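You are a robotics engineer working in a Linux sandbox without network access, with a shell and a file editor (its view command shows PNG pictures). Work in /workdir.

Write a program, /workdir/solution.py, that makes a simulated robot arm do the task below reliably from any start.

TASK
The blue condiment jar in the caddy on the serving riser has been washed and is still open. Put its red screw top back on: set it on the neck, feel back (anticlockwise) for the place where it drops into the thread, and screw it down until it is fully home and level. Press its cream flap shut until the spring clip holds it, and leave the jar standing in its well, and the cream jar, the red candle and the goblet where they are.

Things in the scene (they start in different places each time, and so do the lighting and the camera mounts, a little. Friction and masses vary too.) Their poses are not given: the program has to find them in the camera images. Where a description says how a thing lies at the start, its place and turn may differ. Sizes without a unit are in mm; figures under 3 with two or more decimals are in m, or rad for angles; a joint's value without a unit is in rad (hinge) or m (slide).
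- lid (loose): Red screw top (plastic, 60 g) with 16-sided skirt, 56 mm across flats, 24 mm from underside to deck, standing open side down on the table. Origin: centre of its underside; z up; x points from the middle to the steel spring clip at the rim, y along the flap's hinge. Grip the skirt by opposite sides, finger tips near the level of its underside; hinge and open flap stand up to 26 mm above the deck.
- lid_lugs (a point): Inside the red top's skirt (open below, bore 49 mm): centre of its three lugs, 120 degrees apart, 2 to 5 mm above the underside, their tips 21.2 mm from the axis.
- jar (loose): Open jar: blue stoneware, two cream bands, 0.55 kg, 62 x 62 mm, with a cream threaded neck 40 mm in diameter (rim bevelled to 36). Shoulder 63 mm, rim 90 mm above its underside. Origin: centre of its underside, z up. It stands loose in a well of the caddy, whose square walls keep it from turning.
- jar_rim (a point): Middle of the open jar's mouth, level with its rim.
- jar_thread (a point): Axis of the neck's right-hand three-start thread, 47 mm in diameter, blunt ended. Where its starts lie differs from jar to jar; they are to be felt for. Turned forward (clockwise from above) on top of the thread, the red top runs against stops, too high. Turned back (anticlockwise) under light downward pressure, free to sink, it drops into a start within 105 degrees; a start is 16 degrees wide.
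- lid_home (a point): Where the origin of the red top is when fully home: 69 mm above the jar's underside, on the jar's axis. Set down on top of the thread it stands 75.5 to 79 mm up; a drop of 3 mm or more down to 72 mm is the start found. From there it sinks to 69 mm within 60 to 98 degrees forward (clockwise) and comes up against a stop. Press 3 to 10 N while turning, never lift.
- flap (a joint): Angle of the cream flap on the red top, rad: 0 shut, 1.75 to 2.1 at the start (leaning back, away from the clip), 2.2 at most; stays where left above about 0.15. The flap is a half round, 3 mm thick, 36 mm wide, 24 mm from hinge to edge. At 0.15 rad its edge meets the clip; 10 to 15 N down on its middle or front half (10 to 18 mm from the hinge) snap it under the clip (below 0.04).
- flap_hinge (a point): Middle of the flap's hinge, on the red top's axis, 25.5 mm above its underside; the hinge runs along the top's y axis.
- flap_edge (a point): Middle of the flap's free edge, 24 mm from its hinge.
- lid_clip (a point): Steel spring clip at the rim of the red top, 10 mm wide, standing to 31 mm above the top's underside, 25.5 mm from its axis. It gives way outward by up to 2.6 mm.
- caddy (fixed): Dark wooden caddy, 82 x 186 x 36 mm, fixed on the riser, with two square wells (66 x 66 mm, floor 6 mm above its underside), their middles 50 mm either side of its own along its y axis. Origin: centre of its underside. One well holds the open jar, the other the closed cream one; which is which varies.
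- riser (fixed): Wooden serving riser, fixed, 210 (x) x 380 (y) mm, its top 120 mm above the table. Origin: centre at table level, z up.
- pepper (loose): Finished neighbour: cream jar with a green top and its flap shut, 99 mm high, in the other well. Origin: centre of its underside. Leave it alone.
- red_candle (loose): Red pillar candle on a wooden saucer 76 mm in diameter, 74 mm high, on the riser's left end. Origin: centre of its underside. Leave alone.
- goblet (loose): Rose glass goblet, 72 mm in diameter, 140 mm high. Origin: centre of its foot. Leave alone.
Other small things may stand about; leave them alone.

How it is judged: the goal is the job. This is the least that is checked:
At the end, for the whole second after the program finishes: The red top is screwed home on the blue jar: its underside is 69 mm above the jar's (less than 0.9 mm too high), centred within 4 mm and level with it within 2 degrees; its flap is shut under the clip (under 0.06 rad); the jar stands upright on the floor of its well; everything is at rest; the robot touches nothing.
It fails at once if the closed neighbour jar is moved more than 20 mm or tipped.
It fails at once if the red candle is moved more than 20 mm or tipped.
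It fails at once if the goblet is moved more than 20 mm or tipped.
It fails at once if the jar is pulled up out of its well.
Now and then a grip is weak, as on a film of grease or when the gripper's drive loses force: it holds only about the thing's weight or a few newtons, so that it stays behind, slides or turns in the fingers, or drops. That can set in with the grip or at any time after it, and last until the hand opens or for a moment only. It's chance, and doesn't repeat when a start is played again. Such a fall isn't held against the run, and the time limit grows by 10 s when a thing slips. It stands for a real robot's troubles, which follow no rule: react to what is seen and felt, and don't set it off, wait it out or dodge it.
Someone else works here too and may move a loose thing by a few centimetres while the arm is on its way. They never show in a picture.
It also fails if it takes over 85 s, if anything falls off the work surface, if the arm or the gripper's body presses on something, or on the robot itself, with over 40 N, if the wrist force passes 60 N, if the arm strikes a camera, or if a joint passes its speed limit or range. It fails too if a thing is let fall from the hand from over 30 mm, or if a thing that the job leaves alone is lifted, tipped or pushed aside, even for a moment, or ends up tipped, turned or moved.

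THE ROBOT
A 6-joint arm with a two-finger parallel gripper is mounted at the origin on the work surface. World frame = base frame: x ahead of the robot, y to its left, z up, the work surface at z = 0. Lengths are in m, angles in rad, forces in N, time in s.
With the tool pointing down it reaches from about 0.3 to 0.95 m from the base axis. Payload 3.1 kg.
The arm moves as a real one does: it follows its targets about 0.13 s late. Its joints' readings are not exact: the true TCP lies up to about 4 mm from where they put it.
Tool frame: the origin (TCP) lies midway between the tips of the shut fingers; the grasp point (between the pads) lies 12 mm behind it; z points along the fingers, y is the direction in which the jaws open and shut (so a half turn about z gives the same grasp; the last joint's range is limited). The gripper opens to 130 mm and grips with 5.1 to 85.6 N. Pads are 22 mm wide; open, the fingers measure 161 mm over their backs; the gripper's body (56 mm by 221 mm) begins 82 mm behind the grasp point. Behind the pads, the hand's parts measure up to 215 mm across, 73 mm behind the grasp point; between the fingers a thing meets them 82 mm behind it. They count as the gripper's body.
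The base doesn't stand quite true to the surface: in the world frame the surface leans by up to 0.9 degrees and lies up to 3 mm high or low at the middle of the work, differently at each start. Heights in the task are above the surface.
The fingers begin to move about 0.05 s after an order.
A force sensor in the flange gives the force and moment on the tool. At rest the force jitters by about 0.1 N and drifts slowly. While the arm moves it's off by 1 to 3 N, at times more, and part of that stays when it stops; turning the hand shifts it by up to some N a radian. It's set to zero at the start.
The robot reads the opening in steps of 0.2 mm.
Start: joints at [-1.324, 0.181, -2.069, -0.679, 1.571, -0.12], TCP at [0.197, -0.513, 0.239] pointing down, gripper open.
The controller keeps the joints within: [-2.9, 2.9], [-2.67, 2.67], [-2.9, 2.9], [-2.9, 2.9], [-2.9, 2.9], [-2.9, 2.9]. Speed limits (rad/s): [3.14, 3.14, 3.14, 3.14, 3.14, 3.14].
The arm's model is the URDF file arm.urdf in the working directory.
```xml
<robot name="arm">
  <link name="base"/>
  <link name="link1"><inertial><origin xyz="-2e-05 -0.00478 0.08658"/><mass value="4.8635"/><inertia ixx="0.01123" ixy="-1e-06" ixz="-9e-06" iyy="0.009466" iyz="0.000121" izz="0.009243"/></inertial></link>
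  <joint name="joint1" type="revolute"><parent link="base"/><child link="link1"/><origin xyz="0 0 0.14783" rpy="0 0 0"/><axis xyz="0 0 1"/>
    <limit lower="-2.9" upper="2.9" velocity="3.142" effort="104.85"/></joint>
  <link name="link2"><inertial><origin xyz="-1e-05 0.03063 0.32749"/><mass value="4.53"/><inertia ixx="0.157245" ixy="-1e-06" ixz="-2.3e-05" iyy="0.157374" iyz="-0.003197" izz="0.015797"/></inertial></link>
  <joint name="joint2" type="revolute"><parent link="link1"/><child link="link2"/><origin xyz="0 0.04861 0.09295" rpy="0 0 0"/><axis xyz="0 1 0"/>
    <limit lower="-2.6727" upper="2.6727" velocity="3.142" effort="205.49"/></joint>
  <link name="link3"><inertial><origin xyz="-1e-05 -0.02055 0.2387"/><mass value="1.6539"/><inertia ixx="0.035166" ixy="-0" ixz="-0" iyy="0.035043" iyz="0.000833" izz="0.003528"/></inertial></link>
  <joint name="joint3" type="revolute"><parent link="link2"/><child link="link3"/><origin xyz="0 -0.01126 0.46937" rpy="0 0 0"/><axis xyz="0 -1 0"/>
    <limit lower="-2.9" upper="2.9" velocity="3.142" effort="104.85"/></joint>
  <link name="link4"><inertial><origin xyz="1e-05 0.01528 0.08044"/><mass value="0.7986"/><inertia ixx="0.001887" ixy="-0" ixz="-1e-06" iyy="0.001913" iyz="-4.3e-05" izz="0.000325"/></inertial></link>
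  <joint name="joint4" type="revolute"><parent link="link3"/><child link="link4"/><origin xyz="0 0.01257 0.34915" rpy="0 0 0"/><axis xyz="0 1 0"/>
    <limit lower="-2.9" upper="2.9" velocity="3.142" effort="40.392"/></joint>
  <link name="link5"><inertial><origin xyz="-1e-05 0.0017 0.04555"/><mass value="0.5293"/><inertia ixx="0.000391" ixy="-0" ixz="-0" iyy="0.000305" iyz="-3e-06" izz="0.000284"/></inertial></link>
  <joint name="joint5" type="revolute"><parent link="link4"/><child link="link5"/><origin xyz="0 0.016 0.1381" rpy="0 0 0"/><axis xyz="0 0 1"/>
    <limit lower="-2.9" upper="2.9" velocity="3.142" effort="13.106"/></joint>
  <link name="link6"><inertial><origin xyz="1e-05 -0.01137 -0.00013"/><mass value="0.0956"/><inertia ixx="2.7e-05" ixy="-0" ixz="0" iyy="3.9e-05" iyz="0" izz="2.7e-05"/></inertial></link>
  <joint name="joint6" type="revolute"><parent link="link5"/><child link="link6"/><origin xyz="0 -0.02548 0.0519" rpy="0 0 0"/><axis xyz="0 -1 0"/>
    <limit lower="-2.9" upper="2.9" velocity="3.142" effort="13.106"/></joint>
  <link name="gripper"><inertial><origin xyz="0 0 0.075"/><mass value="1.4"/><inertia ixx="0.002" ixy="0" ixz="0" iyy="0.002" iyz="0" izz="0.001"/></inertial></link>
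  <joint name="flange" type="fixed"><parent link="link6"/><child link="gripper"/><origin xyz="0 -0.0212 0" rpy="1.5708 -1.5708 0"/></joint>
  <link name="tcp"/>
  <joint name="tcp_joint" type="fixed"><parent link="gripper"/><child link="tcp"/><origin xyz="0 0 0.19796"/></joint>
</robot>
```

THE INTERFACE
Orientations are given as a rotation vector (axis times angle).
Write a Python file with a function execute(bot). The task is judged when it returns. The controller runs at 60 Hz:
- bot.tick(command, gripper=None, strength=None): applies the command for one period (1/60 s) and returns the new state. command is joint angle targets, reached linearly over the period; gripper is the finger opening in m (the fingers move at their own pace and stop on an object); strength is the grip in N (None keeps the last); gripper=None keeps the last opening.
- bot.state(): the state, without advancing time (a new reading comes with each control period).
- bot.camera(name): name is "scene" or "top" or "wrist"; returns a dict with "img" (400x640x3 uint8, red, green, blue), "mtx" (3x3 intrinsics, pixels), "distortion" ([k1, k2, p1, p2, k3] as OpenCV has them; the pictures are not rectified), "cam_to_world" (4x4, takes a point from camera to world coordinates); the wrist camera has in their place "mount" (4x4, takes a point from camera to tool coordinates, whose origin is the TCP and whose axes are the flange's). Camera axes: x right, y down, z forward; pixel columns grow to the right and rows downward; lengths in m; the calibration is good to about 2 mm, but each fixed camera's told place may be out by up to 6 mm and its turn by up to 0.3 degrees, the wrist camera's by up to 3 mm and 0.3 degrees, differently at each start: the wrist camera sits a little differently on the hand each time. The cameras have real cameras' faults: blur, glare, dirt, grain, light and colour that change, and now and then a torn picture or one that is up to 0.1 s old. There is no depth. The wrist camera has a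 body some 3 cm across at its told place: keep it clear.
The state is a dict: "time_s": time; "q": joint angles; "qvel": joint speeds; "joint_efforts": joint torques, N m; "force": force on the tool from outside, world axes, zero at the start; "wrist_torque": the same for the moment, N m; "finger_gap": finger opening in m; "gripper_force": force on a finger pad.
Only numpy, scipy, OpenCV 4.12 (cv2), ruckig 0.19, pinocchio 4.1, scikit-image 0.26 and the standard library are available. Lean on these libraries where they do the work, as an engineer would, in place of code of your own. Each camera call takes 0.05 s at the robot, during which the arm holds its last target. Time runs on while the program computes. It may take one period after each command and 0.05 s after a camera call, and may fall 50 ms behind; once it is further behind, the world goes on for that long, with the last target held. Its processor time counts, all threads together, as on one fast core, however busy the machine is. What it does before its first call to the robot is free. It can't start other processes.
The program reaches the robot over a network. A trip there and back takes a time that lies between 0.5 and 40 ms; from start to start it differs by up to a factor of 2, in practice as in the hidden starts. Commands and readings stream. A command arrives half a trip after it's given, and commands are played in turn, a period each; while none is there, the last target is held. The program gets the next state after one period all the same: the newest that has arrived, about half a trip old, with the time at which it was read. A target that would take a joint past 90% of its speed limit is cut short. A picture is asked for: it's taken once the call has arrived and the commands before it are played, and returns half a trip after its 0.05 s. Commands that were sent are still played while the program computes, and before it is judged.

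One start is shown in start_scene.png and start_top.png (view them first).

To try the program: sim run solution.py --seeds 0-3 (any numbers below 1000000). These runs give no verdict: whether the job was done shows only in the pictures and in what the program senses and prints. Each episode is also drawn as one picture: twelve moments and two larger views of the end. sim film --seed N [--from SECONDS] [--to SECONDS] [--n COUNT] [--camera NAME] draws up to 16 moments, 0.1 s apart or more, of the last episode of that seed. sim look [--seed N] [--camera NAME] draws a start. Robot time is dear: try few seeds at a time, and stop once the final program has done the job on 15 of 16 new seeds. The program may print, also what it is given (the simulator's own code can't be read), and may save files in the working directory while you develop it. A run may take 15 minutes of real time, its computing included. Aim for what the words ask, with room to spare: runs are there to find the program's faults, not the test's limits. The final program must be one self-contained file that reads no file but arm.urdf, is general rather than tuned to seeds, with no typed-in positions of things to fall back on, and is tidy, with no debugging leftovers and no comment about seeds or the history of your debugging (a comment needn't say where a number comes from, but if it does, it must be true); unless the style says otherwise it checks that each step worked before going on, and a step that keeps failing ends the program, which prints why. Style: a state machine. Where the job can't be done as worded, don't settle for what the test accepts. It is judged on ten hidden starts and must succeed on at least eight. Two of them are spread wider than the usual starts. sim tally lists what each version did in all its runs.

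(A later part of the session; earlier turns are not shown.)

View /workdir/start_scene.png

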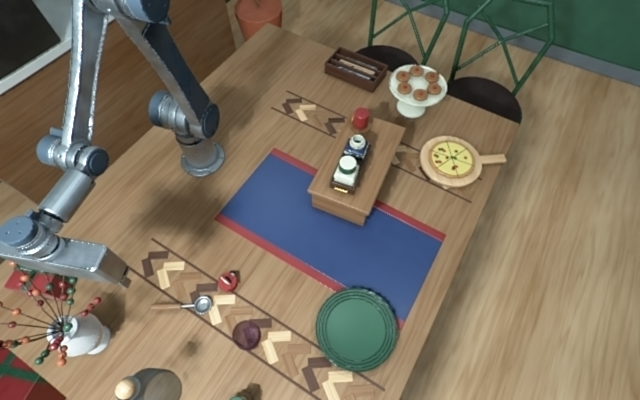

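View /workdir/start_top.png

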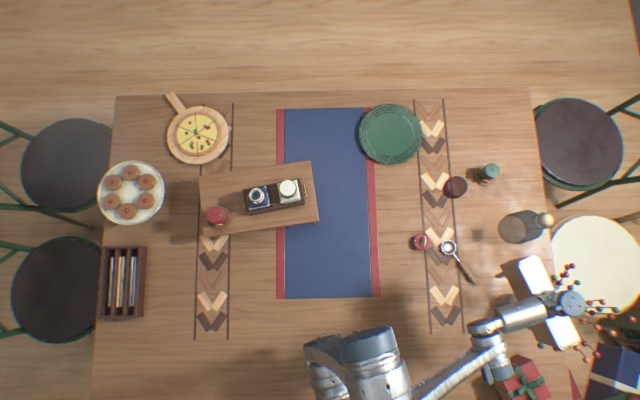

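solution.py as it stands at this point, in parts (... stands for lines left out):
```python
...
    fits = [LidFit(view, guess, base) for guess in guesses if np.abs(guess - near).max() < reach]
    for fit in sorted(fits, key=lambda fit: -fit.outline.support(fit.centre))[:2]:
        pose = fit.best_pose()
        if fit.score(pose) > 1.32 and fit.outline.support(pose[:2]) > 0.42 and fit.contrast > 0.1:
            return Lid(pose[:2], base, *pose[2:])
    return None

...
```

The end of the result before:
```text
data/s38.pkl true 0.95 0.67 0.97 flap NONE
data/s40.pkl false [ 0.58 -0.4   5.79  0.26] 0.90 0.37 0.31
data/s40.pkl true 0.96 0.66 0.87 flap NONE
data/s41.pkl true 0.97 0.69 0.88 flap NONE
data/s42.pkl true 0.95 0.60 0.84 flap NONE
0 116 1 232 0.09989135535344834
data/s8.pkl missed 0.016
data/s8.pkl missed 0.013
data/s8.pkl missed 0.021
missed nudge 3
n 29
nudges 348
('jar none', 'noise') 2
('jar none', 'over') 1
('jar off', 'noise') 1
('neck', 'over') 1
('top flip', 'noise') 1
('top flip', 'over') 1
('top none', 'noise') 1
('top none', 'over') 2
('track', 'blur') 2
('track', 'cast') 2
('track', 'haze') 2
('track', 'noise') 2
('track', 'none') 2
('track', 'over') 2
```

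```bash
cd /workdir; python3 - <<'E'
s=open('solution.py').read()
a='''        if fit.score(pose) > 1.32 and fit.outline.support(pose[:2]) > 0.42 and fit.contrast > 0.1:
'''
assert s.count(a)==1
s=s.replace(a,'''        # A half-pale disc is easily mimicked, so a top with its flap down needs a clearer outline.
        needed = 0.42 if pose[3] > 1 else 0.52
        if fit.score(pose) > 1.32 and fit.outline.support(pose[:2]) > needed and fit.contrast > 0.1:
''')
open('solution.py','w').write(s)
E
python3 dev/det.py | grep -E "false|off|^[0-9]"; sed -n 1,470p solution.py
```

```bash
cd /workdir; sed -n '471,$p' solution.py
```

```text
0 116 0 232 0.10143276541379338
"""Screw the red top onto the blue jar and press its flap shut.

The fixed cameras find things roughly, the wrist camera finds them exactly, and heights are
taken by touch. The job is a state machine (class Job): each state checks its own result and
returns the next state, or raises a Setback that says what went wrong and where to resume.
Lengths are in m, angles in rad, forces in N. A hand pose is (x, y, z, yaw), pointing down.
"""
from collections import Counter, deque
from dataclasses import dataclass
from enum import Enum, auto

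import cv2
import numpy as np
import pinocchio as pin
from ruckig import InputParameter, Ruckig, Synchronization, Trajectory
from scipy import ndimage, optimize
from skimage.feature import peak_local_max

cv2.setNumThreads(1)

# Furniture, with heights above the table.
RISER_TOP = 0.120
RISER_HALF = np.array([0.105, 0.190])
CADDY_HALF = np.array([0.041, 0.093])
WELL_SPACING = 0.100
JAR_FLOOR = 0.126
NEIGHBOUR_HEIGHT = 0.099
GOBLET_RADIUS, GOBLET_HEIGHT = 0.036, 0.140

# The jar, with heights above its underside. The last three are levels of the top's underside.
MOUTH_RADIUS, THREAD_RADIUS = 0.016, 0.0235
SHOULDER, THREAD_CREST, RIM = 0.063, 0.078, 0.090
ON_THREAD = (0.0755, 0.079)
IN_START = 0.072
HOME = 0.069
ENGAGED = (IN_START + ON_THREAD[0]) / 2

# The red top, with heights above its underside. Its flats lie half a side off its own axes.
LID_RADIUS, LID_SIDE = 0.028, 2 * np.pi / 16
DECK, HINGE, SHUT_FLAP, CLIP_TOP = 0.024, 0.0255, 0.027, 0.031
FLAP_LENGTH, FLAP_HALF_WIDTH = 0.024, 0.018

# The hand.
PAD_HALF = 0.011
OPEN, SQUEEZED, GRIP_FORCE = 0.078, 0.046, 45.0
GRIP_HEIGHT = 0.003          # finger tips above the top's underside
TRAVEL_HEIGHT = 0.262        # finger tips above the table
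TURN_PRESS, FLAP_PRESS = 5.5, 15.0
STOP_TORQUE = 0.45
MAX_PULL = 4.5               # less than the jar's weight
LEVEL_ERROR = 0.0013         # how far the held top's height may be misjudged
SENSOR_LEVER = 0.2           # from the force sensor to the held top

PERIOD = 1 / 60
TIME_LIMIT, SLIP_ALLOWANCE = 85.0, 10.0
MAX_SETBACKS = 4


class State(Enum):
    SURVEY = auto()
    LOCATE_JAR = auto()
    LOCATE_LID = auto()
    APPROACH = auto()
    LOWER = auto()
    PICK_UP = auto()
    CARRY = auto()
    SET_ON_NECK = auto()
    FEEL_BACK = auto()
    SCREW_DOWN = auto()
    SHUT_FLAP = auto()
    SEARCH = auto()
    REGRIP = auto()
    STRAIGHTEN = auto()
    DONE = auto()


class Setback(Exception):
    """A step did not work; the job can go on from `resume`."""

    def __init__(self, reason, resume):
        super().__init__(reason)
        self.resume = resume


class GiveUp(Exception):
    """The job cannot go on."""


# ---------------------------------------------------------------- plane geometry

def unit(angle):
    return np.stack([np.cos(angle), np.sin(angle)], axis=-1)


def turned(angle):
    """Rotation matrix of the plane."""
    return np.array([unit(angle), unit(angle + np.pi / 2)]).T


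def wrapped(angle, period=2 * np.pi):
    return (angle + period / 2) % period - period / 2


def pointing_down(yaw):
    cos, sin = unit(yaw)
    return np.array([[cos, sin, 0], [sin, -cos, 0], [0, 0, -1]])


def at_height(points, height):
    return np.column_stack([points, np.broadcast_to(height, len(points))])


def onto_plane(points, eye, height):
    """Where points appear on a level plane when seen from `eye`."""
    return eye[:2] + (points[..., :2] - eye[:2]) * (eye[2] - height) / (eye[2] - points[..., 2:])


@dataclass
class Rectangle:
    centre: np.ndarray
    heading: float
    half: np.ndarray

    def distance(self, points):
        """Distance of points from the edge, negative inside."""
        beyond = np.abs((points - self.centre) @ turned(self.heading)) - self.half
        return np.linalg.norm(np.maximum(beyond, 0), axis=-1) + np.minimum(beyond.max(axis=-1), 0)

    def edge(self):
        corners = self.half * np.array([(1, 1), (1, -1), (-1, -1), (-1, 1)])
        points = np.linspace(corners, np.roll(corners, 1, axis=0), 60).reshape(-1, 2)
        return self.centre + points @ turned(self.heading).T


# ---------------------------------------------------------------- pictures

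RED = np.float32([1, -1.4, 0.4])
ROSE = np.float32([1, -2, 1])
LIGHT = np.float32([0.5, 0.5, 0])
RAYS = unit(np.arange(64) * 2 * np.pi / 64)


class Grid:
    """Square cells on a level plane; rows run along x and columns along y."""

    def __init__(self, centre, half, step):
        self.step = step
        self.shape = tuple(2 * np.round(np.broadcast_to(half, 2) / step).astype(int) + 1)
        self.corner = np.asarray(centre) - step * (np.array(self.shape) - 1) / 2

    def point(self, cell):
        return self.corner + self.step * np.asarray(cell)

    def points(self):
        return self.point(np.moveaxis(np.indices(self.shape), 0, -1))

    def sample(self, layer, points):
        cells = ((points - self.corner) / self.step).astype(np.float32)
        flat = cells.reshape(-1, cells.shape[-2], 2)
        values = cv2.remap(layer, flat[..., 1], flat[..., 0], cv2.INTER_LINEAR, borderMode=cv2.BORDER_REPLICATE)
        return values.reshape(cells.shape[:-1] + layer.shape[2:])

    def blur(self, layer, sigma):
        return cv2.GaussianBlur(layer, (0, 0), sigma / self.step)

    def disc(self, diameter):
        size = 2 * round(diameter / self.step / 2) + 1
        return cv2.getStructuringElement(cv2.MORPH_ELLIPSE, (size, size))

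    def ring(self, layer, radius, count=16):
        """The layer as it is `radius` away from each cell, in `count` directions."""
        offsets = np.round(unit(np.arange(count) * 2 * np.pi / count) * radius / self.step).astype(int)
        pad = np.abs(offsets).max()
        padded = np.pad(layer, pad, mode="edge")
        rows, columns = self.shape
        return np.stack([padded[i:i + rows, j:j + columns] for i, j in offsets + pad], axis=-1)

    def peaks(self, score, count):
        """Places of the highest peaks, the best first."""
        cells = peak_local_max(score, min_distance=round(0.024 / self.step), num_peaks=count, exclude_border=False)
        return [self.point(cell) for cell in cells]


class View:
    """A picture and the pose of the camera that took it."""

    def __init__(self, frame, pose):
        self.frame = frame
        self.axes, self.eye = pose[:3, :3], pose[:3, 3]

    def plan(self, grid, height):
        """The picture laid out on the level plane at this height; lifted off black, so logs can be taken."""
        to_world = np.array([[0, grid.step, grid.corner[0]], [grid.step, 0, grid.corner[1]], [0, 0, height]])
        to_world[:, 2] -= self.eye
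        maps = cv2.initUndistortRectifyMap(np.asarray(self.frame["mtx"]), np.asarray(self.frame["distortion"]), None,
                                           np.linalg.inv(self.axes.T @ to_world), grid.shape[::-1], cv2.CV_32FC1)
        return cv2.remap(self.frame["img"], *maps, cv2.INTER_LINEAR, borderMode=cv2.BORDER_REPLICATE) + np.float32(12)

    def shade(self, grid, height, colour, sigma):
        """A mix of the log colours on that plane; brightness cancels if the mix sums to zero."""
        return grid.blur(np.log(self.plan(grid, height)) @ colour, sigma)


# ---------------------------------------------------------------- finding things roughly

WORK_AREA = Grid((0.6, 0.0), (0.36, 0.6), 0.004)    # what the arm can reach ahead of itself
IN_REACH = np.abs(np.linalg.norm(WORK_AREA.points(), axis=-1) - 0.6) < 0.28


def all_round(contrast):
    """Mean contrast of the weaker three quarters of the directions."""
    return np.sort(contrast, axis=-1)[..., :contrast.shape[-1] * 3 // 4].mean(axis=-1)


def agreed(scores):
    """The score that both fixed cameras support, allowing for their errors of calibration."""
    first, second = (cv2.dilate(np.maximum(score, 0), WORK_AREA.disc(0.02)) for score in scores)
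    return WORK_AREA.blur(np.sqrt(first * second), 0.006)


def find_caddy(views):
    """The open jar (a light ring round a dark mouth) and the caddy it shares with a light disc."""
    grid, mouths, discs = WORK_AREA, [], []
    for view in views:
        light = view.shade(grid, JAR_FLOOR + RIM, LIGHT, 0.002)
        neck = grid.ring(light, 0.019)
        mouths.append(np.minimum(all_round(neck - light[..., None]), (neck - grid.ring(light, 0.031)).mean(axis=-1)))
        discs.append((np.minimum(light[..., None], grid.ring(light, 0.016)) - grid.ring(light, 0.044)).mean(axis=-1))
    beside = grid.ring(agreed(discs), WELL_SPACING, 72)
    cell = np.unravel_index((agreed(mouths) * beside.max(axis=-1)).argmax(), grid.shape)
    jar, along = grid.point(cell), beside[cell].argmax() * 2 * np.pi / 72
    return jar, Rectangle(jar + WELL_SPACING / 2 * unit(along), along - np.pi / 2, CADDY_HALF)


def find_riser(views, caddy):
    """The rectangle of the riser's size round the caddy that has the sharpest edges in both views."""
    grid, lattice = Grid(caddy.centre, 0.36, 0.004), Grid((0, 0), 0.32, 0.004).points()
    plans = [grid.blur(np.log(view.plan(grid, RISER_TOP)), 0.003) for view in views]
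    half = np.round(RISER_HALF / grid.step).astype(int)
    bears_caddy = (np.abs(lattice) <= RISER_HALF - CADDY_HALF).all(axis=-1)
    found = []
    for heading in caddy.heading + np.radians(np.arange(-18, 19, 2)):
        places = caddy.centre + lattice @ turned(heading).T
        layers = [grid.sample(plan, places) for plan in plans]
        score = 0
        for axis, side in ((0, (2 * half[1], 1)), (1, (1, 2 * half[0]))):
            slopes = [np.minimum(np.abs(np.gradient(layer, axis=axis)).sum(axis=-1), 0.15) for layer in layers]
            lines = np.sqrt(np.prod([cv2.dilate(cv2.blur(slope, side), np.ones((3, 3))) for slope in slopes], axis=0))
            score = score + np.roll(lines, half[axis], axis) + np.roll(lines, -half[axis], axis)
        score = grid.blur(score, 0.004)[bears_caddy]
        found.append((score.max(), Rectangle(places[bears_caddy][score.argmax()], heading, RISER_HALF)))
    return max(found, key=lambda entry: entry[0])[1]


def lid_score(view, grid, base):
    """How much each cell looks like the middle of a red patch of the top's size standing at this height."""
    red = view.shade(grid, base + DECK, RED, 0.002)
    red = np.maximum(red, np.median(red))
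    flap_filled = cv2.morphologyEx(red, cv2.MORPH_CLOSE, grid.disc(0.03))
    return cv2.erode(flap_filled, grid.disc(0.04)) - np.median(grid.ring(red, 0.042), axis=-1)


def goblet_score(view):
    grid = WORK_AREA
    rose = view.shade(grid, GOBLET_HEIGHT - 0.025, ROSE, 0.003)
    rose = np.maximum(rose, np.median(rose))
    return all_round(grid.ring(rose, 0.022) - grid.ring(rose, 0.046))


def stereo_points(views, lid, base):
    """Points that stand above the surface round the top, from two wrist views set apart along x."""
    left, right = sorted(views, key=lambda view: view.eye[0])
    grid, plane = Grid(lid, (0.36, 0.2), 0.002), base - 0.015
    pair = [cv2.transpose(cv2.convertScaleAbs(np.log(view.plan(grid, plane)), alpha=80, beta=-198))
            for view in (left, right)]
    matcher = cv2.StereoSGBM_create(0, 48, 5, P1=600, P2=3600, disp12MaxDiff=1, uniquenessRatio=10,
                                    speckleWindowSize=40, speckleRange=1)
    disparity = matcher.compute(*pair).astype(np.float32) / 16
    rows, columns = np.indices(disparity.shape, dtype=np.float32)

    def misfit(shift):
        moved = cv2.remap(pair[1], columns - shift, rows, cv2.INTER_LINEAR)
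        difference = pair[0].astype(np.float32) - moved
        return cv2.blur(np.abs(difference - np.median(difference[::4, ::4], axis=(0, 1))).mean(axis=-1), (3, 3))

    # Keep only what the flat surface cannot explain, and nothing from where the fingers show.
    baseline = right.eye[0] - left.eye[0]
    expected = baseline * (base - plane) / (left.eye[2] - base) / grid.step
    level = np.median(np.append(disparity[np.abs(disparity - expected) < 1.5], expected))
    flat = np.min([misfit(np.float32(level + error)) for error in (-0.5, 0, 0.5)], axis=0)
    valid = ((disparity > level + 1.2) & (flat > 1.2 * misfit(disparity) + 1.5)).T
    valid &= grid.points()[..., 1] < left.eye[1] + 0.16
    parallax = disparity.T[valid] * grid.step
    points = at_height(grid.points()[valid], plane)
    points += (parallax / (parallax + baseline))[:, None] * (left.eye - points)
    reach = np.linalg.norm(points[:, :2] - lid, axis=1)
    return points[(reach > 0.042) & (reach < 0.2)]


# ---------------------------------------------------------------- finding things exactly

@dataclass
class Lid:
    centre: np.ndarray
    base: float         # height of its underside
    heading: float      # direction from its middle to the clip
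    flap: float


def find_circles(grid, layer, radius, count):
    """Centres round which the layer falls most evenly at this radius."""
    fall = grid.ring(layer, radius - 0.003, 24) - grid.ring(layer, radius + 0.003, 24)
    return grid.peaks(np.tanh(fall / 0.2).mean(axis=-1), count)


class Outline:
    """How well an outline (points about a centre, with outward normals) lies on a layer's falling edges."""
    STEPS = np.linspace(-0.008, 0.008, 161)

    def __init__(self, grid, layer, centre, points, normals):
        self.centre, self.normals = centre, normals
        profiles = grid.sample(layer, centre + points[:, None] + self.STEPS[:, None] * normals[:, None])
        fall = np.maximum(-ndimage.gaussian_filter1d(profiles, 8, axis=1, order=1, mode="nearest"), 0)
        self.fall = fall / (fall.max(axis=1, keepdims=True) + 0.4 * np.median(fall.max(axis=1)) + 1e-9)

    def support(self, centres):
        """Between 0 and about 0.7, for the outline moved to these centres."""
        steps = np.interp((centres - self.centre) @ self.normals.T, self.STEPS, np.arange(len(self.STEPS)))
        return self.fall[np.arange(len(self.normals)), np.round(steps).astype(int)].mean(axis=-1)

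    def best_centre(self):
        centres = Grid(self.centre, 0.004, 0.0002).points().reshape(-1, 2)
        return centres[self.support(centres).argmax()]


def see_neck(view, near):
    """Axis of the jar, from the light ring of its neck as seen from above, or None.

    The ring's inner edge is the foot of the neck where the bore is lit, and the rim where it is in shade."""
    height = JAR_FLOOR + THREAD_CREST
    wide = Grid(near, 0.05, 0.0015)
    for guess in find_circles(wide, -view.shade(wide, height, LIGHT, 0.0015), MOUTH_RADIUS, 3):
        grid = Grid(guess, 0.036, 0.0005)
        light = np.sqrt(view.plan(grid, height) @ LIGHT)
        bore = [onto_plane(at_height(guess + MOUTH_RADIUS * RAYS, JAR_FLOOR + end), view.eye, height) - guess
                for end in (SHOULDER, RIM)]
        outline = Outline(grid, light, guess, np.vstack([*bore, THREAD_RADIUS * RAYS]), np.vstack([-RAYS, -RAYS, RAYS]))
        centre = outline.best_centre()
        mouth, neck, shoulder = (grid.sample(light, centre + radius * RAYS) for radius in (0.01, 0.019, 0.027))
        if np.mean(neck > np.maximum(mouth, shoulder)) > 0.75 and np.median(neck / mouth) > 1.08:
            return centre
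    return None


def pale_parts(flap):
    """Corners of the flap and of the clip, in the top's own frame."""
    arc = FLAP_LENGTH * unit(np.linspace(-np.pi / 2, np.pi / 2, 13))
    along, across = np.insert(turned(flap).T, 1, 0, axis=1)
    face = arc[:, :1] * along + np.clip(arc[:, 1:], -FLAP_HALF_WIDTH, FLAP_HALF_WIDTH) * (0, 1, 0) + (0, 0, HINGE)
    clip = [(x, y, z) for x in (0.0235, 0.0275) for y in (-0.005, 0.005) for z in (DECK + 0.002, CLIP_TOP)]
    return np.vstack([face + 0.0015 * across, face - 0.0015 * across]), np.array(clip)


class LidFit:
    """Fits the top to one picture: its outline to the edge of the red, flap and clip to what is pale on the deck.

    A pose is (x, y, heading, flap angle)."""
    PATCH = Grid((0, 0), LID_RADIUS, 0.0008)
    ON_DECK = np.linalg.norm(PATCH.points(), axis=-1) < LID_RADIUS - 0.002
    DECK_POINTS = PATCH.points()[ON_DECK]

    def __init__(self, view, guess, base):
        self.eye, self.base = view.eye, base
        self.grid = grid = Grid(guess, 0.048, 0.0006)
        upper = (LID_RADIUS - 0.0005) * RAYS
        lower = onto_plane(at_height(guess + upper, base), view.eye, base + DECK) - guess
        foot_shows = ((lower - upper) * RAYS).sum(axis=1) > 0.002
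        pixel = (view.eye[2] - base - DECK) / view.frame["mtx"][0][0]
        self.outline = Outline(grid, grid.blur(view.plan(grid, base + DECK) @ RED, 0.8 * pixel), guess,
                               np.vstack([upper, lower[foot_shows]]), np.vstack([RAYS, RAYS[foot_shows]]))
        self.centre = self.outline.best_centre()
        red = view.shade(grid, base + DECK, RED, 0.4 * pixel)
        flap_red, deck_red = np.percentile(grid.sample(red, self.centre + self.DECK_POINTS), (4, 60))
        self.contrast = deck_red - flap_red
        self.paleness = np.clip((deck_red - red) / (self.contrast + 1e-6), 0, 1).astype(np.float32)

    def seen(self, points, pose):
        placed = at_height(pose[:2] + points[:, :2] @ turned(pose[2]).T, self.base + points[:, 2])
        return onto_plane(placed, self.eye, self.base + DECK)

    def likeness(self, pose):
        drawn = np.zeros(self.PATCH.shape, np.uint8)
        for part in pale_parts(pose[3]):
            cells = (self.seen(part, pose) - pose[:2] - self.PATCH.corner) / self.PATCH.step
            cv2.fillConvexPoly(drawn, cv2.convexHull((64 * cells[:, ::-1]).astype(np.int32)), 255, cv2.LINE_AA, 6)
        model = self.PATCH.blur(drawn.astype(np.float32), 0.001)[self.ON_DECK]
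        picture = self.grid.sample(self.paleness, pose[:2] + self.DECK_POINTS)
        model, picture = model - model.mean(), picture - picture.mean()
        return float(model @ picture / (np.linalg.norm(model) * np.linalg.norm(picture) + 1e-9))

    def score(self, pose):
        return self.likeness(pose) + self.outline.support(pose[:2])

    def clip_shows(self, pose):
        spots = np.array([(0.0245, y, CLIP_TOP - 0.002) for y in (-0.002, 0, 0.002, -0.009, 0.009)])
        values = self.grid.sample(self.paleness, self.seen(spots, pose))
        return values[:3].mean() - values[3:].mean()

    def refined(self, headings, flaps=(0.1, 1.1, 1.75, 2.05)):
        start = max((np.array([*self.centre, heading, flap]) for heading in headings for flap in flaps), key=self.likeness)
        scale = np.array([0.002, 0.002, 0.1, 0.1])
        limits = [(None, None)] * 3 + [(np.array([-0.05, 2.25]) - start[3]) / scale[3]]
        fit = optimize.minimize(lambda step: -self.score(start + scale * step), np.zeros(4), method="Nelder-Mead", bounds=limits,
                                options={"initial_simplex": np.eye(5, 4), "xatol": 0.05, "fatol": 0.001, "maxfev": 160})
        return start + scale * fit.x

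    def best_pose(self):
        """The flap looks much the same from behind, so the clip helps to decide which way the top faces."""
        first = self.refined(np.radians(np.arange(0, 360, 15)))
        return max(first, self.refined([first[2] + np.pi]), key=lambda pose: self.score(pose) + 0.3 * self.clip_shows(pose))


def see_lid(view, near, base, reach):
    """The top, if it stands upright at this height within `reach` of `near`, or None."""
    wide = Grid(near, reach + 0.04, 0.002)
    red = view.shade(wide, base + DECK, RED, 0.0015)
    guesses = find_circles(wide, np.maximum(red, np.median(red)), LID_RADIUS, 4)
    guesses += wide.peaks(wide.blur(lid_score(view, wide, base), 0.003), 2)
    fits = [LidFit(view, guess, base) for guess in guesses if np.abs(guess - near).max() < reach]
    for fit in sorted(fits, key=lambda fit: -fit.outline.support(fit.centre))[:2]:
        pose = fit.best_pose()
        # A half-pale disc is easily mimicked, so a top with its flap down needs a clearer outline.
        needed = 0.42 if pose[3] > 1 else 0.52
        if fit.score(pose) > 1.32 and fit.outline.support(pose[:2]) > needed and fit.contrast > 0.1:
            return Lid(pose[:2], base, *pose[2:])
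    return None


def track_lid(view, expected):
    """The top, if it is within a few millimetres of where it is expected, or None."""
    fit = LidFit(view, expected.centre, expected.base)
    pose = fit.refined([expected.heading], [expected.flap])
    if fit.likeness(pose) > 0.6 and fit.score(pose) > 1.15 and abs(pose[3] - expected.flap) < 0.6:
        return Lid(pose[:2], expected.base, *pose[2:])
    return None


# ---------------------------------------------------------------- room for the hand

# Parts of the open hand: offset along the tool's x, half sizes, underside above the finger tips.
HAND_PARTS = [
    (0.0, (PAD_HALF, OPEN / 2 + 0.016), 0.0),   # finger tips
    (0.0, (0.014, OPEN / 2 + 0.024), 0.03),     # finger roots
    (0.0, (0.028, 0.111), 0.085),               # body
    (0.06, (0.032, 0.022), 0.16),               # camera
]


def clearance(lid, yaw, points, ignore=0):
    """Sideways gap between the hand, lowered over the top, and all but the nearest `ignore` points."""
    gaps = [[np.inf] * (ignore + 1)]
    for offset, half, underside in HAND_PARTS:
        part = Rectangle(lid.centre + offset * unit(yaw), yaw, np.array(half))
        gaps.append(part.distance(points[points[:, 2] > lid.base + underside - 0.01, :2]))
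    return np.partition(np.concatenate(gaps), ignore)[ignore]


def nearest_flats(lid, yaw):
    """The yaw nearest this one at which the pads meet flats of the skirt."""
    return yaw + wrapped(lid.heading + LID_SIDE / 2 - yaw, LID_SIDE)
```

```text


def choose_grasp(lid, known, sensed):
    """The yaw that leaves the hand most room, on flats of the skirt wherever there is room for that."""
    middle = nearest_flats(lid, np.arctan2(lid.centre[1], lid.centre[0]))

    def cost(quarter):
        yaw = middle + quarter * LID_SIDE / 4
        crowding = 2 * np.exp(-clearance(lid, yaw, known) / 0.008)
        crowding += np.exp(-max(clearance(lid, yaw, sensed, ignore=8), -0.005) / 0.008)
        return crowding + 0.2 * (quarter % 4 != 0) + 0.004 * abs(yaw + np.pi / 2)

    return middle + min(range(-24, 25), key=cost) * LID_SIDE / 4


# ---------------------------------------------------------------- the arm

class Arm:
    """Straight-line moves, touch and the wrist camera, with the hand pointing down."""

    def __init__(self, bot):
        self.model = pin.buildModelFromUrdf("arm.urdf")
        self.data = self.model.createData()
        self.frame = self.model.getFrameId("tcp")
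        self.bot = bot
        self.mount = np.array(bot.camera("wrist")["mount"], dtype=float)
        self.deadline = np.inf
        self.poses, self.wrenches, self.pad_forces = deque(maxlen=7), deque(maxlen=8), deque(maxlen=4)
        self.view = None
        self.zero = np.zeros(6)
        self.read(bot.state())
        self.joints = np.array(self.state["q"])
        self.start = self.target = self.pose.copy()

    def forward(self, joints):
        pin.framesForwardKinematics(self.model, self.data, np.asarray(joints))
        return self.data.oMf[self.frame].homogeneous.copy()

    def inverse(self, pose, joints):
        """Joints for this pose, found from nearby ones."""
        for _ in range(20):
            tool = self.forward(joints)
            error = np.append(pose[:3] - tool[:3, 3], pin.log3(pointing_down(pose[3]) @ tool[:3, :3].T))
            if error @ error < 1e-12:
                if (np.abs(joints) < self.model.upperPositionLimit - 0.03).all():
                    return joints
                break
            jacobian = pin.computeFrameJacobian(self.model, self.data, joints, self.frame, pin.LOCAL_WORLD_ALIGNED)
            joints = joints + np.linalg.solve(jacobian, error)
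        raise GiveUp(f"the arm cannot reach the pose {np.round(pose, 3)}")

    def read(self, state):
        self.state = state
        self.tool = self.forward(state["q"])
        yaw, unwrapped = np.arctan2(self.tool[1, 0], self.tool[0, 0]), state["q"][0] - state["q"][5]
        self.pose = np.append(self.tool[:3, 3], unwrapped + wrapped(yaw - unwrapped))
        self.poses.append(self.pose)
        self.wrenches.append(np.append(state["force"], state["wrist_torque"]))
        self.pad_forces.append(state["gripper_force"])

    @property
    def time(self):
        return self.state["time_s"]

    @property
    def gap(self):
        return self.state["finger_gap"]

    @property
    def wrench(self):
        """Force and moment on the hand since the last tare, lightly smoothed."""
        return np.mean(list(self.wrenches)[-2:], axis=0) - self.zero

    def step(self, target=None, gap=None):
        if self.time > self.deadline:
            raise GiveUp("the time is up")
        if target is not None:
            self.joints = self.inverse(target, self.joints)
            self.target = np.array(target)
        self.read(self.bot.tick(self.joints, gripper=gap, strength=GRIP_FORCE))

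    def wait(self, seconds, gap=None):
        for _ in range(round(seconds / PERIOD)):
            self.step(gap=gap)

    def settle(self):
        """Wait until the hand has been still for as long as a picture can be old."""
        for count in range(60):
            self.step()
            if count > 3 and (np.ptp(self.poses, axis=0) < (0.0004, 0.0004, 0.0004, 0.003)).all():
                return

    def tare(self):
        self.settle()
        self.zero = np.mean(self.wrenches, axis=0)

    def move(self, xy, z, yaw, speed=0.5, gap=None, unless=lambda: False):
        """Move in a straight line. Returns False if the condition `unless` cut the move short."""
        request, path = InputParameter(4), Trajectory(4)
        request.current_position, request.target_position = list(self.target), [*xy, z, yaw]
        request.max_velocity = [speed] * 3 + [2.1]
        request.max_acceleration = [1.6] * 3 + [7.0]
        request.max_jerk = [12.0] * 3 + [50.0]
        request.synchronization = Synchronization.Phase
        Ruckig(4).calculate(request, path)
        if path.duration < PERIOD:
            self.step(gap=gap)
            return True

        # Stretch the time if a joint would come near its speed limit.
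        trial = [self.joints]
        for moment in np.linspace(0, path.duration, 17)[1:]:
            trial.append(self.inverse(np.array(path.at_time(moment)[0]), trial[-1]))
        seconds = max(path.duration, 16 * (np.abs(np.diff(trial, axis=0)) / (0.72 * self.model.velocityLimit)).max())
        for moment in np.linspace(0, path.duration, int(seconds / PERIOD) + 2)[1:]:
            self.step(np.array(path.at_time(moment)[0]), gap)
            if unless():
                return False
        return True

    def move_to_height(self, z, **options):
        return self.move(self.target[:2], z, self.target[3], **options)

    def rise_to(self, z):
        self.move_to_height(max(z, self.target[2]))

    def move_camera_over(self, xy, z, yaw, gap=None):
        self.move(xy - pointing_down(yaw)[:2, :2] @ self.mount[:2, 3], z, yaw, gap=gap)

    def guarded_move(self, xy, z, speed):
        """Move, but fall back if the hand meets something. Returns whether it got there."""
        self.tare()
        start = self.target.copy()
        if self.move(xy, z, start[3], speed, unless=lambda: np.linalg.norm(self.wrench[:3]) > 9):
            return True
        back = start[:3] - self.pose[:3]
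        self.step(np.append(self.pose[:3] + 0.003 * back / (np.linalg.norm(back) + 1e-6), start[3]))
        self.settle()
        return False

    def touch_down(self, lowest, speed=0.008):
        """Sink until something is felt and return the finger tips' height there, or None."""
        while self.pose[2] > lowest and self.target[2] > lowest - 0.005:
            self.step(self.target - (0, 0, speed * PERIOD, 0))
            if self.wrench[2] > 3:
                self.step(np.array([*self.target[:2], self.pose[2], self.target[3]]))
                self.wait(0.08)
                if self.wrench[2] > 1.5:
                    return self.pose[2]
        return None

    def press_down(self, force, seated):
        """Press with up to this force, until the finger tips bear firmly on something as low as `seated`."""
        latest, bearing, stalled = self.time + 5, 0, 0
        while bearing < 4 and stalled < 30 and self.time < latest and self.pose[2] > seated - 0.005:
            felt = self.wrench[2]
            self.step(self.target - (0, 0, np.clip(0.0007 * (force - felt), -0.007, 0.007) * PERIOD, 0))
            bearing += felt > 10 and self.pose[2] < seated
            stalled += felt > force - 1

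    def fixed_views(self):
        frames = [self.bot.camera(name) for name in ("top", "scene")]
        return [View(frame, np.asarray(frame["cam_to_world"])) for frame in frames]

    def look(self):
        self.settle()
        self.view = View(self.bot.camera("wrist"), self.tool @ self.mount)
        return self.view

    def find(self, detect, *arguments):
        """Run a detector on up to three fresh wrist pictures, the last a median against grain. Returns its result."""
        pictures = []
        for count in range(1, 4):
            view = self.look()
            pictures.append(view.frame["img"])
            if count == 3:
                view.frame = dict(view.frame, img=np.sort(pictures, axis=0)[1])
            found = detect(view, *arguments)
            if found is not None:
                break
        return found


# ---------------------------------------------------------------- the job

class Job:
    def __init__(self, bot):
        self.arm = Arm(bot)
        self.arm.deadline = TIME_LIMIT - 2.5
        self.setbacks = Counter()
        self.jar = None                     # the jar's axis
        self.floor = JAR_FLOOR              # height of the jar's underside
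        self.riser = None
        self.known = self.sensed = None     # obstacles as points: from models; from stereo and touch
        self.felt = []                      # points where a finger met something
        self.places = []                    # where the top may be, the likeliest first
        self.lid = None                     # the top as last seen standing free
        self.grip = None                    # the top's (x, y, heading) in the frame that turns with the hand
        self.grip_gap = None                # None while the hand is open
        self.offset = 0.0                   # best guess of the held top's true x in that frame
        self.eased = np.zeros(2)            # how far the hand has given way sideways on the jar
        self.carrying = False

    def run(self):
        handlers = {
            State.SURVEY: self.survey, State.LOCATE_JAR: self.locate_jar, State.LOCATE_LID: self.locate_lid,
            State.APPROACH: self.approach, State.LOWER: self.lower, State.PICK_UP: self.pick_up,
            State.CARRY: self.carry, State.SET_ON_NECK: self.set_on_neck, State.FEEL_BACK: self.feel_back,
            State.SCREW_DOWN: self.screw_down, State.SHUT_FLAP: self.shut_flap,
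            State.SEARCH: self.search, State.REGRIP: self.regrip, State.STRAIGHTEN: self.straighten,
        }
        state = State.SURVEY
        try:
            while state is not State.DONE:
                try:
                    state = handlers[state]()
                except Setback as setback:
                    self.setbacks[state] += 1
                    if self.setbacks[state] >= MAX_SETBACKS:
                        raise GiveUp(f"it keeps failing: {setback}") from None
                    print(f"{self.arm.time:.1f} s, {state.name}: {setback}; resuming at {setback.resume.name}.")
                    state = setback.resume
            print("Done: the top is screwed home and its flap is shut.")
        except GiveUp as reason:
            print(f"Stopped in {state.name}: {reason}.")
        self.withdraw()

    # ---- the states, in their usual order

    def survey(self):
        """Find the jar, the riser, the goblet and likely places of the top with the fixed cameras."""
        arm, cells = self.arm, WORK_AREA.points()
        if self.riser is not None:
            arm.rise_to(TRAVEL_HEIGHT + 0.06)
            arm.move(arm.start[:2], arm.target[2], arm.start[3], gap=OPEN)
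            arm.settle()
        views = arm.fixed_views()
        self.jar, caddy = find_caddy(views)
        self.riser = find_riser(views, caddy)
        off_riser = self.riser.distance(cells) > 0
        lids = agreed([lid_score(view, WORK_AREA, 0) for view in views])
        self.places = WORK_AREA.peaks(lids * off_riser * IN_REACH, 3)
        if not self.places:
            raise Setback("nothing red is to be seen on the table", State.SURVEY)
        off_lid = np.linalg.norm(cells - self.places[0], axis=-1) > LID_RADIUS + GOBLET_RADIUS
        goblets = WORK_AREA.peaks(agreed([goblet_score(view) for view in views]) * off_riser * off_lid, 1)
        self.known = np.vstack([at_height(self.riser.edge(), RISER_TOP),
                                at_height(caddy.edge(), JAR_FLOOR + NEIGHBOUR_HEIGHT),
                                *(at_height(goblet + GOBLET_RADIUS * RAYS, GOBLET_HEIGHT) for goblet in goblets)])
        return State.LOCATE_JAR

    def locate_jar(self):
        """Look down the neck twice, half a turn apart so that the camera mount's error cancels, and touch the rim."""
        arm = self.arm
        arm.rise_to(TRAVEL_HEIGHT + 0.06)
        necks = [self.jar]
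        for yaw in (-np.pi / 2, np.pi / 2):
            arm.move_camera_over(necks[-1], TRAVEL_HEIGHT, yaw, gap=OPEN)
            necks.append(arm.find(see_neck, necks[-1]))
            if necks[-1] is None:
                raise Setback("the jar's neck is not where it was seen", State.SURVEY)
        self.jar = np.mean(necks[1:], axis=0)
        mount_error = (self.jar - necks[-1]) @ arm.tool[:2, :2]
        if np.linalg.norm(mount_error) > 0.008:
            raise Setback("the two views of the jar's neck disagree", State.LOCATE_JAR)
        arm.mount[:2, 3] += mount_error

        arm.move(self.jar, JAR_FLOOR + RIM + 0.025, 0, gap=0.024)
        arm.move_to_height(JAR_FLOOR + RIM + 0.012)
        arm.tare()
        rim = arm.touch_down(JAR_FLOOR + RIM - 0.012)
        if rim is None:
            raise Setback("the jar's rim was not felt", State.LOCATE_JAR)
        self.floor = rim - RIM
        return State.LOCATE_LID

    def locate_lid(self):
        """Look down on the likeliest place of the top, and map what stands round it."""
        arm, place = self.arm, self.places.pop(0)
        base = self.surface_at(place)
        height = TRAVEL_HEIGHT + base - self.table
        aside = (0.12 if np.linalg.norm(place) < 0.65 else -0.12, 0)
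        arm.rise_to(TRAVEL_HEIGHT - 0.015)
        arm.move_camera_over(place + aside, height, -np.pi / 2, gap=OPEN)
        side_view = arm.look()
        arm.move_camera_over(place, height, -np.pi / 2)
        self.lid = arm.find(see_lid, place, base, 0.085)
        if self.lid is None:
            raise Setback("no upright top is to be seen here", State.LOCATE_LID if self.places else State.SEARCH)
        self.sensed = np.vstack([stereo_points([side_view, arm.view], self.lid.centre, base), *self.felt])
        self.places = [self.lid.centre]
        return State.APPROACH

    def approach(self):
        """Bring the open hand to just above the top, turned to where there is most room."""
        arm, lid = self.arm, self.lid
        yaw = choose_grasp(lid, self.known, self.sensed)
        if clearance(lid, yaw, self.known) < -0.003:
            raise Setback("there is no room for the hand round the top", State.LOCATE_LID)
        arm.move(lid.centre, max(TRAVEL_HEIGHT - 0.015, lid.base + 0.15), yaw)
        arm.move_to_height(lid.base + 0.064, speed=0.3)
        self.confirm_lid_place()
        return State.LOWER

    def lower(self):
        """Lower the fingers either side of the top until they feel the surface."""
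        arm, lid = self.arm, self.lid
        if not arm.guarded_move(lid.centre, lid.base + 0.012, speed=0.05):
            tips = Rectangle(lid.centre, arm.target[3], np.array(HAND_PARTS[0][1])).edge()
            self.felt.append(at_height(tips[np.linalg.norm(tips - lid.centre, axis=1) > 0.05], lid.base))
            raise Setback("a finger met something on the way down", State.LOCATE_LID)
        arm.tare()
        surface = arm.touch_down(lid.base - 0.016)
        if surface is None:
            raise Setback("no surface was felt beside the top", State.LOCATE_LID)
        lid.base = surface
        arm.move_to_height(lid.base + GRIP_HEIGHT)
< truncated lines 318-336 >
...t, speed=0.35, unless=self.grip_failing):
            self.put_back()
            raise self.slip("the grip failed while lifting", State.LOCATE_LID)
        if not arm.move(self.jar, height, self.working_yaw, speed=0.35, unless=self.dropped):
            raise self.slip("the top fell from the hand", State.SEARCH)
        return State.SET_ON_NECK

    def set_on_neck(self):
        """Lower the top over the neck until it rests on the thread."""
        arm, yaw, above_rim = self.arm, self.working_yaw, self.floor + RIM + GRIP_HEIGHT
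        firm = self.grip_holds(0.0035)
        if firm:
            # The picture and the aim of the grasp are about equally good guides to the offset.
            self.offset = self.grip[0] / 2
        hanging = 0.004 if firm else DECK       # a top that has slid may hang this much lower
        arm.move(self.over_jar(yaw), min(above_rim + hanging, arm.target[2]), yaw, speed=0.1, unless=self.dropped)
        if self.dropped():
            raise self.slip("the top fell from the hand", State.REGRIP)
        arm.tare()
        resting = arm.touch_down(self.floor + ON_THREAD[1] + GRIP_HEIGHT + 0.002, speed=0.012) is not None
        self.carrying = False
        if not firm or self.grip_failing():
            raise self.slip("the top is not held firmly", State.REGRIP)
        if not resting:
            arm.touch_down(self.floor + HOME + GRIP_HEIGHT, speed=0.006)
        self.bear_down()
        if self.level > ON_THREAD[1] + 2 * LEVEL_ERROR:
            self.carrying = True
            arm.move_to_height(above_rim + 0.01, speed=0.05)
            self.eased = 0.0025 * unit(self.setbacks[State.SET_ON_NECK] * 2 * np.pi / 3)
            raise Setback("the top has caught on the rim", State.SET_ON_NECK)
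        return State.FEEL_BACK

    def feel_back(self):
        """Turn anticlockwise under light pressure until the top drops into a start of the thread."""
        blocked = self.turn(0.45, np.radians(125), until=lambda: self.level < ENGAGED)
        self.bear_down()
        if not self.grip_holds(0.0035):
            raise self.slip("the top has shifted in the fingers", State.REGRIP)
        if self.level > ENGAGED:
            raise Setback("no start of the thread was felt", State.STRAIGHTEN if blocked else State.REGRIP)
        return State.SCREW_DOWN

    def screw_down(self):
        """Turn clockwise up to the stop, and let go if the top is at the height of home."""
        limit = self.arm.target[3] - np.radians(120)
        stopped = self.turn(-0.5, self.arm.target[3] - limit, until=lambda: self.level < HOME + 0.0005)
        stopped = stopped or self.turn(-0.3, self.arm.target[3] - limit)
        excess = self.level - HOME
        if not stopped:
            raise self.slip("the top met no stop, so it has turned in the fingers", State.REGRIP)
        if not self.grip_holds(0.0035):
            raise self.slip("the top has shifted in the fingers", State.REGRIP)
        if excess > LEVEL_ERROR:
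            raise Setback(f"the top stopped {1e3 * excess:.1f} mm too high", State.REGRIP)
        self.let_go()
        return State.SHUT_FLAP

    def shut_flap(self):
        """Push the flap over with the shut fingers, press it under the clip, and feel how high it lies."""
        arm, base = self.arm, self.floor + HOME
        arm.rise_to(base + 0.064)
        lid = self.look_on_neck() if self.setbacks[State.SHUT_FLAP] else arm.find(see_lid, self.jar, base, 0.02)
        if lid is None:
            raise Setback("the top is not to be seen on the jar", State.SHUT_FLAP)
        yaw = self.working_yaw + wrapped(lid.heading - self.working_yaw, np.pi)
        behind = lid.centre - (0.02 + PAD_HALF) * unit(lid.heading)
        pressing = lid.centre + (0.0175 - PAD_HALF) * unit(lid.heading)
        sweep, shut = base + CLIP_TOP + 0.0035, base + SHUT_FLAP
        arm.move(behind, arm.target[2], yaw, gap=0.0)
        if not (arm.guarded_move(behind, sweep, speed=0.06) and arm.guarded_move(pressing, sweep, speed=0.05)):
            raise Setback("the flap would not fold over", State.SHUT_FLAP)

        arm.tare()
        arm.press_down(FLAP_PRESS + 2 * self.setbacks[State.SHUT_FLAP], seated=shut + 0.0005)
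        arm.move_to_height(arm.pose[2] + 0.005)
        arm.tare()
        felt = arm.touch_down(shut - 0.004, speed=0.006)
        if felt is None or felt < shut - 0.0015:
            raise Setback("the finger tips missed the flap", State.SHUT_FLAP)
        if felt > shut + 0.0006:
            # A flap that rests on the clip lies over 2 mm high; anything else points to the thread.
            on_clip = 0.0018 < felt - shut < 0.0035 and self.setbacks[State.SHUT_FLAP] != 1
            raise Setback(f"the flap lies {1e3 * (felt - shut):.1f} mm too high",
                          State.SHUT_FLAP if on_clip else State.REGRIP)
        return State.DONE

    # ---- the states that recover from a slip

    def search(self):
        """Look for the top from high up, on the table and on the riser."""
        arm = self.arm
        self.let_go()
        arm.rise_to(TRAVEL_HEIGHT)
        spots = [arm.target[:2], *(self.riser.centre + side for side in ((0, -0.28), (0.14, 0), (0, 0.2)))]
        arm.move_camera_over(spots[self.setbacks[State.SEARCH]], TRAVEL_HEIGHT + 0.08, -np.pi / 2, gap=OPEN)
        view, on_riser = arm.look(), self.riser.distance(WORK_AREA.points()) < 0
        score = np.where(on_riser, *(lid_score(view, WORK_AREA, self.table + height) for height in (RISER_TOP, 0)))
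        if see_lid(view, self.jar, self.floor + ENGAGED, 0.012) is not None and not self.setbacks[State.REGRIP]:
            return State.REGRIP
        self.places = [place for place in WORK_AREA.peaks(WORK_AREA.blur(score, 0.004) * IN_REACH, 5)
                       if see_lid(view, place, self.surface_at(place), 0.025) is not None]
        if not self.places:
            raise Setback("no upright top is to be seen", State.SEARCH)
        return State.LOCATE_LID

    def regrip(self):
        """Let go of the top on the neck, see how it stands, feel how high, and take hold of it afresh."""
        arm, lid = self.arm, self.look_on_neck()
        clear = arm.target[2]
        if np.linalg.norm(lid.centre - self.jar) > 0.0035:
            raise Setback("the top leans on the neck", State.STRAIGHTEN)

        # One finger touches the deck on the side that the flap leaves free; the other is beyond the skirt.
        free_side = lid.heading + (0 if lid.flap > np.pi / 2 else np.pi)
        probe = lid.centre + 0.03 * unit(free_side)
        arm.move(probe, clear, self.working_yaw + wrapped(free_side + np.pi / 2 - self.working_yaw, np.pi), gap=0.024)
        arm.guarded_move(probe, self.floor + ON_THREAD[1] + DECK + 0.005, speed=0.04)
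        arm.tare()
        deck = arm.touch_down(self.floor + HOME + DECK - 0.003)
        if deck is None:
            raise Setback("the finger missed the top's deck", State.REGRIP)

        arm.rise_to(clear)
        arm.move(lid.centre, clear, nearest_flats(lid, self.working_yaw), gap=OPEN)
        if not arm.guarded_move(lid.centre, deck - DECK + GRIP_HEIGHT, speed=0.07):
            raise Setback("a finger met something on the way down", State.REGRIP)
        arm.tare()
        self.squeeze(State.REGRIP)
        self.eased = lid.centre - self.jar
        if not self.grip_holds(0.0045):
            raise Setback("the top does not sit firmly and squarely in the fingers", State.REGRIP)
        self.bear_down()
        return State.FEEL_BACK

    def straighten(self):
        """Level a leaning top by gripping it across the lean, ease it off the neck and set it down again."""
        arm, lid = self.arm, self.look_on_neck()
        lean = lid.centre - self.jar
        across = np.arctan2(lean[1], lean[0]) + np.pi / 2
        yaw = nearest_flats(lid, self.working_yaw + wrapped(across - self.working_yaw, np.pi))
        arm.move(self.jar + lean / 2, arm.target[2], yaw)
        if not arm.guarded_move(arm.target[:2], self.floor + ON_THREAD[1] + GRIP_HEIGHT, speed=0.06):
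            raise Setback("a finger met something on the way down", State.STRAIGHTEN)
        arm.tare()
        self.squeeze(State.STRAIGHTEN)
        above_rim = self.floor + RIM + GRIP_HEIGHT + 0.004
        if not arm.move_to_height(above_rim, speed=0.012, unless=lambda: arm.wrench[2] < -MAX_PULL):
            # It is held by the thread, so it is the jar that has moved in its well.
            arm.move_to_height(arm.pose[2] - 0.001)
            self.jar = lid.centre
            return State.REGRIP
        arm.move(self.jar, above_rim, yaw - 1.5 * LID_SIDE)     # away from the place where it caught
        arm.tare()
        if arm.touch_down(self.floor + HOME, speed=0.01) is None:
            raise Setback("the top was not felt to come down on the neck", State.REGRIP)
        return State.REGRIP

    # ---- what the states share

    @property
    def table(self):
        return self.floor - JAR_FLOOR

    @property
    def level(self):
        """Height of the held top's underside above the jar's."""
        return self.arm.pose[2] - GRIP_HEIGHT - self.floor

    @property
    def working_yaw(self):
        """Yaw over the jar that leaves the last joint room to turn both ways."""
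        return np.arctan2(self.jar[1], self.jar[0]) - 0.25

    def surface_at(self, place):
        return self.table + (RISER_TOP if self.riser.distance(place) < 0 else 0)

    def over_jar(self, yaw):
        """Where the hand must be, at this yaw, for the held top to be on the jar's axis."""
        return self.jar + self.eased - self.offset * unit(yaw)

    def look_on_neck(self):
        """Let go, and look straight down on the top as it stands on the jar."""
        arm, clear = self.arm, self.floor + ON_THREAD[1] + 0.058
        self.let_go()
        arm.rise_to(clear)
        arm.move_camera_over(self.jar, clear, self.working_yaw, gap=OPEN)
        lid = arm.find(see_lid, self.jar, self.floor + ENGAGED, 0.03)
        if lid is None or np.linalg.norm(lid.centre - self.jar) > 0.015:
            raise Setback("the top is not on the neck", State.SEARCH)
        self.lid = lid
        return lid

    def confirm_lid_place(self):
        """Check that nobody has moved the top since it was located; returns how far off it looks."""
        lid = self.arm.find(track_lid, self.lid)
        if lid is None or np.linalg.norm(lid.centre - self.lid.centre) > 0.007:
            raise Setback("the top has been moved", State.LOCATE_LID)
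        return lid.centre - self.lid.centre

    def squeeze(self, resume):
        arm = self.arm
        arm.wait(0.4, gap=SQUEEZED)
        self.grip, self.grip_gap = np.array([0, 0, self.lid.heading - arm.pose[3]]), arm.gap
        self.offset, self.eased = 0.0, np.zeros(2)
        if abs(arm.gap - 2 * LID_RADIUS) > 0.003:
            raise Setback("the fingers did not close on the skirt", resume)
        if self.grip_failing():
            raise Setback("the grip is weak", resume)

    def let_go(self):
        if self.grip_gap is not None:
            self.arm.wait(0.3, gap=OPEN)
        self.grip_gap, self.carrying = None, False

    def put_back(self):
        """Set the top down again where it was picked up, unless it has already left the hand."""
        arm, lid = self.arm, self.lid
        arm.move_to_height(min(arm.target[2], lid.base + GRIP_HEIGHT + DECK), speed=0.25, unless=self.dropped)
        if not self.dropped():
            arm.guarded_move(lid.centre, lid.base + GRIP_HEIGHT, speed=0.025)
        self.let_go()

    def dropped(self):
        return self.arm.gap < self.grip_gap - 0.004

    def grip_failing(self):
        return self.dropped() or max(self.arm.pad_forces) < 0.7 * GRIP_FORCE

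    def grip_holds(self, tolerance):
        """Whether the top is felt and seen to sit in the hand as before. Sliding up or down shows as a shift along x."""
        arm = self.arm
        for _ in range(3):
            view = arm.look()
            if self.grip_failing():
                return False
            xy, z, yaw = arm.pose[:2], *arm.pose[2:]
            expected = Lid(xy + turned(yaw) @ self.grip[:2], z - GRIP_HEIGHT, yaw + self.grip[2], self.lid.flap)
            lid = track_lid(view, expected)
            if lid is not None and np.linalg.norm(lid.centre - expected.centre) < tolerance \
                    and abs(lid.heading - expected.heading) < 0.75 * LID_SIDE:
                self.grip = np.append((lid.centre - xy) @ turned(yaw), lid.heading - yaw)
                return True
        return False

    def slip(self, reason, resume):
        self.arm.deadline += SLIP_ALLOWANCE
        return Setback(reason, resume)

    def press(self, rate):
        """One period of pressing lightly on the jar; the top turns at this rate only while the force is right."""
        arm = self.arm
        force, moment = arm.wrench[2], arm.wrench[3:5]
        turn = rate * np.clip(min(force - 3, 9 - force) / 1.3, 0, 1)
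        climb = 0.0004 * (force - TURN_PRESS) - 0.003 * np.clip((2.5 - force) / 1.5, 0, 1)
        if self.level > HOME + 0.0005:
            climb += 0.002 * turn       # the thread rises by about 2 mm a radian
        # The sideways force is taken from the moments, whose zero shifts less as the hand turns.
        sideways = np.array([-moment[1], moment[0]]) / SENSOR_LEVER
        self.eased = np.clip(self.eased + 0.0006 * (sideways - np.clip(sideways, -1, 1)) * PERIOD, -0.006, 0.006)
        yaw = arm.target[3] + turn * PERIOD
        arm.step(np.array([*self.over_jar(yaw), arm.target[2] + climb * PERIOD, yaw]))
        if self.level < HOME - 2 * LEVEL_ERROR:
            raise self.slip("the top slid up between the fingers", State.REGRIP)
        if self.grip_failing():
            raise self.slip("the grip has failed", State.REGRIP)

    def bear_down(self):
        """Let the top sink until it rests on something."""
        start, resting = self.arm.time, 0
        while resting < 8 and self.arm.time < start + 4:
            self.press(0)
            resting = resting + 1 if self.arm.wrench[2] > 3 else 0

    def turn(self, rate, angle, until=lambda: False):
        """Turn the top under light pressure, by this angle at most. Returns whether it ran against a stop."""
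        arm = self.arm
        first, latest = arm.target[3], arm.time + 5 + 1.5 * angle / abs(rate)
        while abs(arm.target[3] - first) < angle and arm.time < latest and not until():
            self.press(rate)
            if -np.sign(rate) * arm.wrench[5] > STOP_TORQUE:
                arm.step(np.append(arm.target[:3], arm.pose[3]))
                return True
        return False

    def withdraw(self):
        """Leave the hand clear of everything, without letting a carried top fall."""
        arm = self.arm
        arm.deadline = np.inf
        if not self.carrying:
            self.let_go()
            arm.move_to_height(arm.target[2] + 0.04)
        arm.settle()


def execute(bot):
    Job(bot).run()
```

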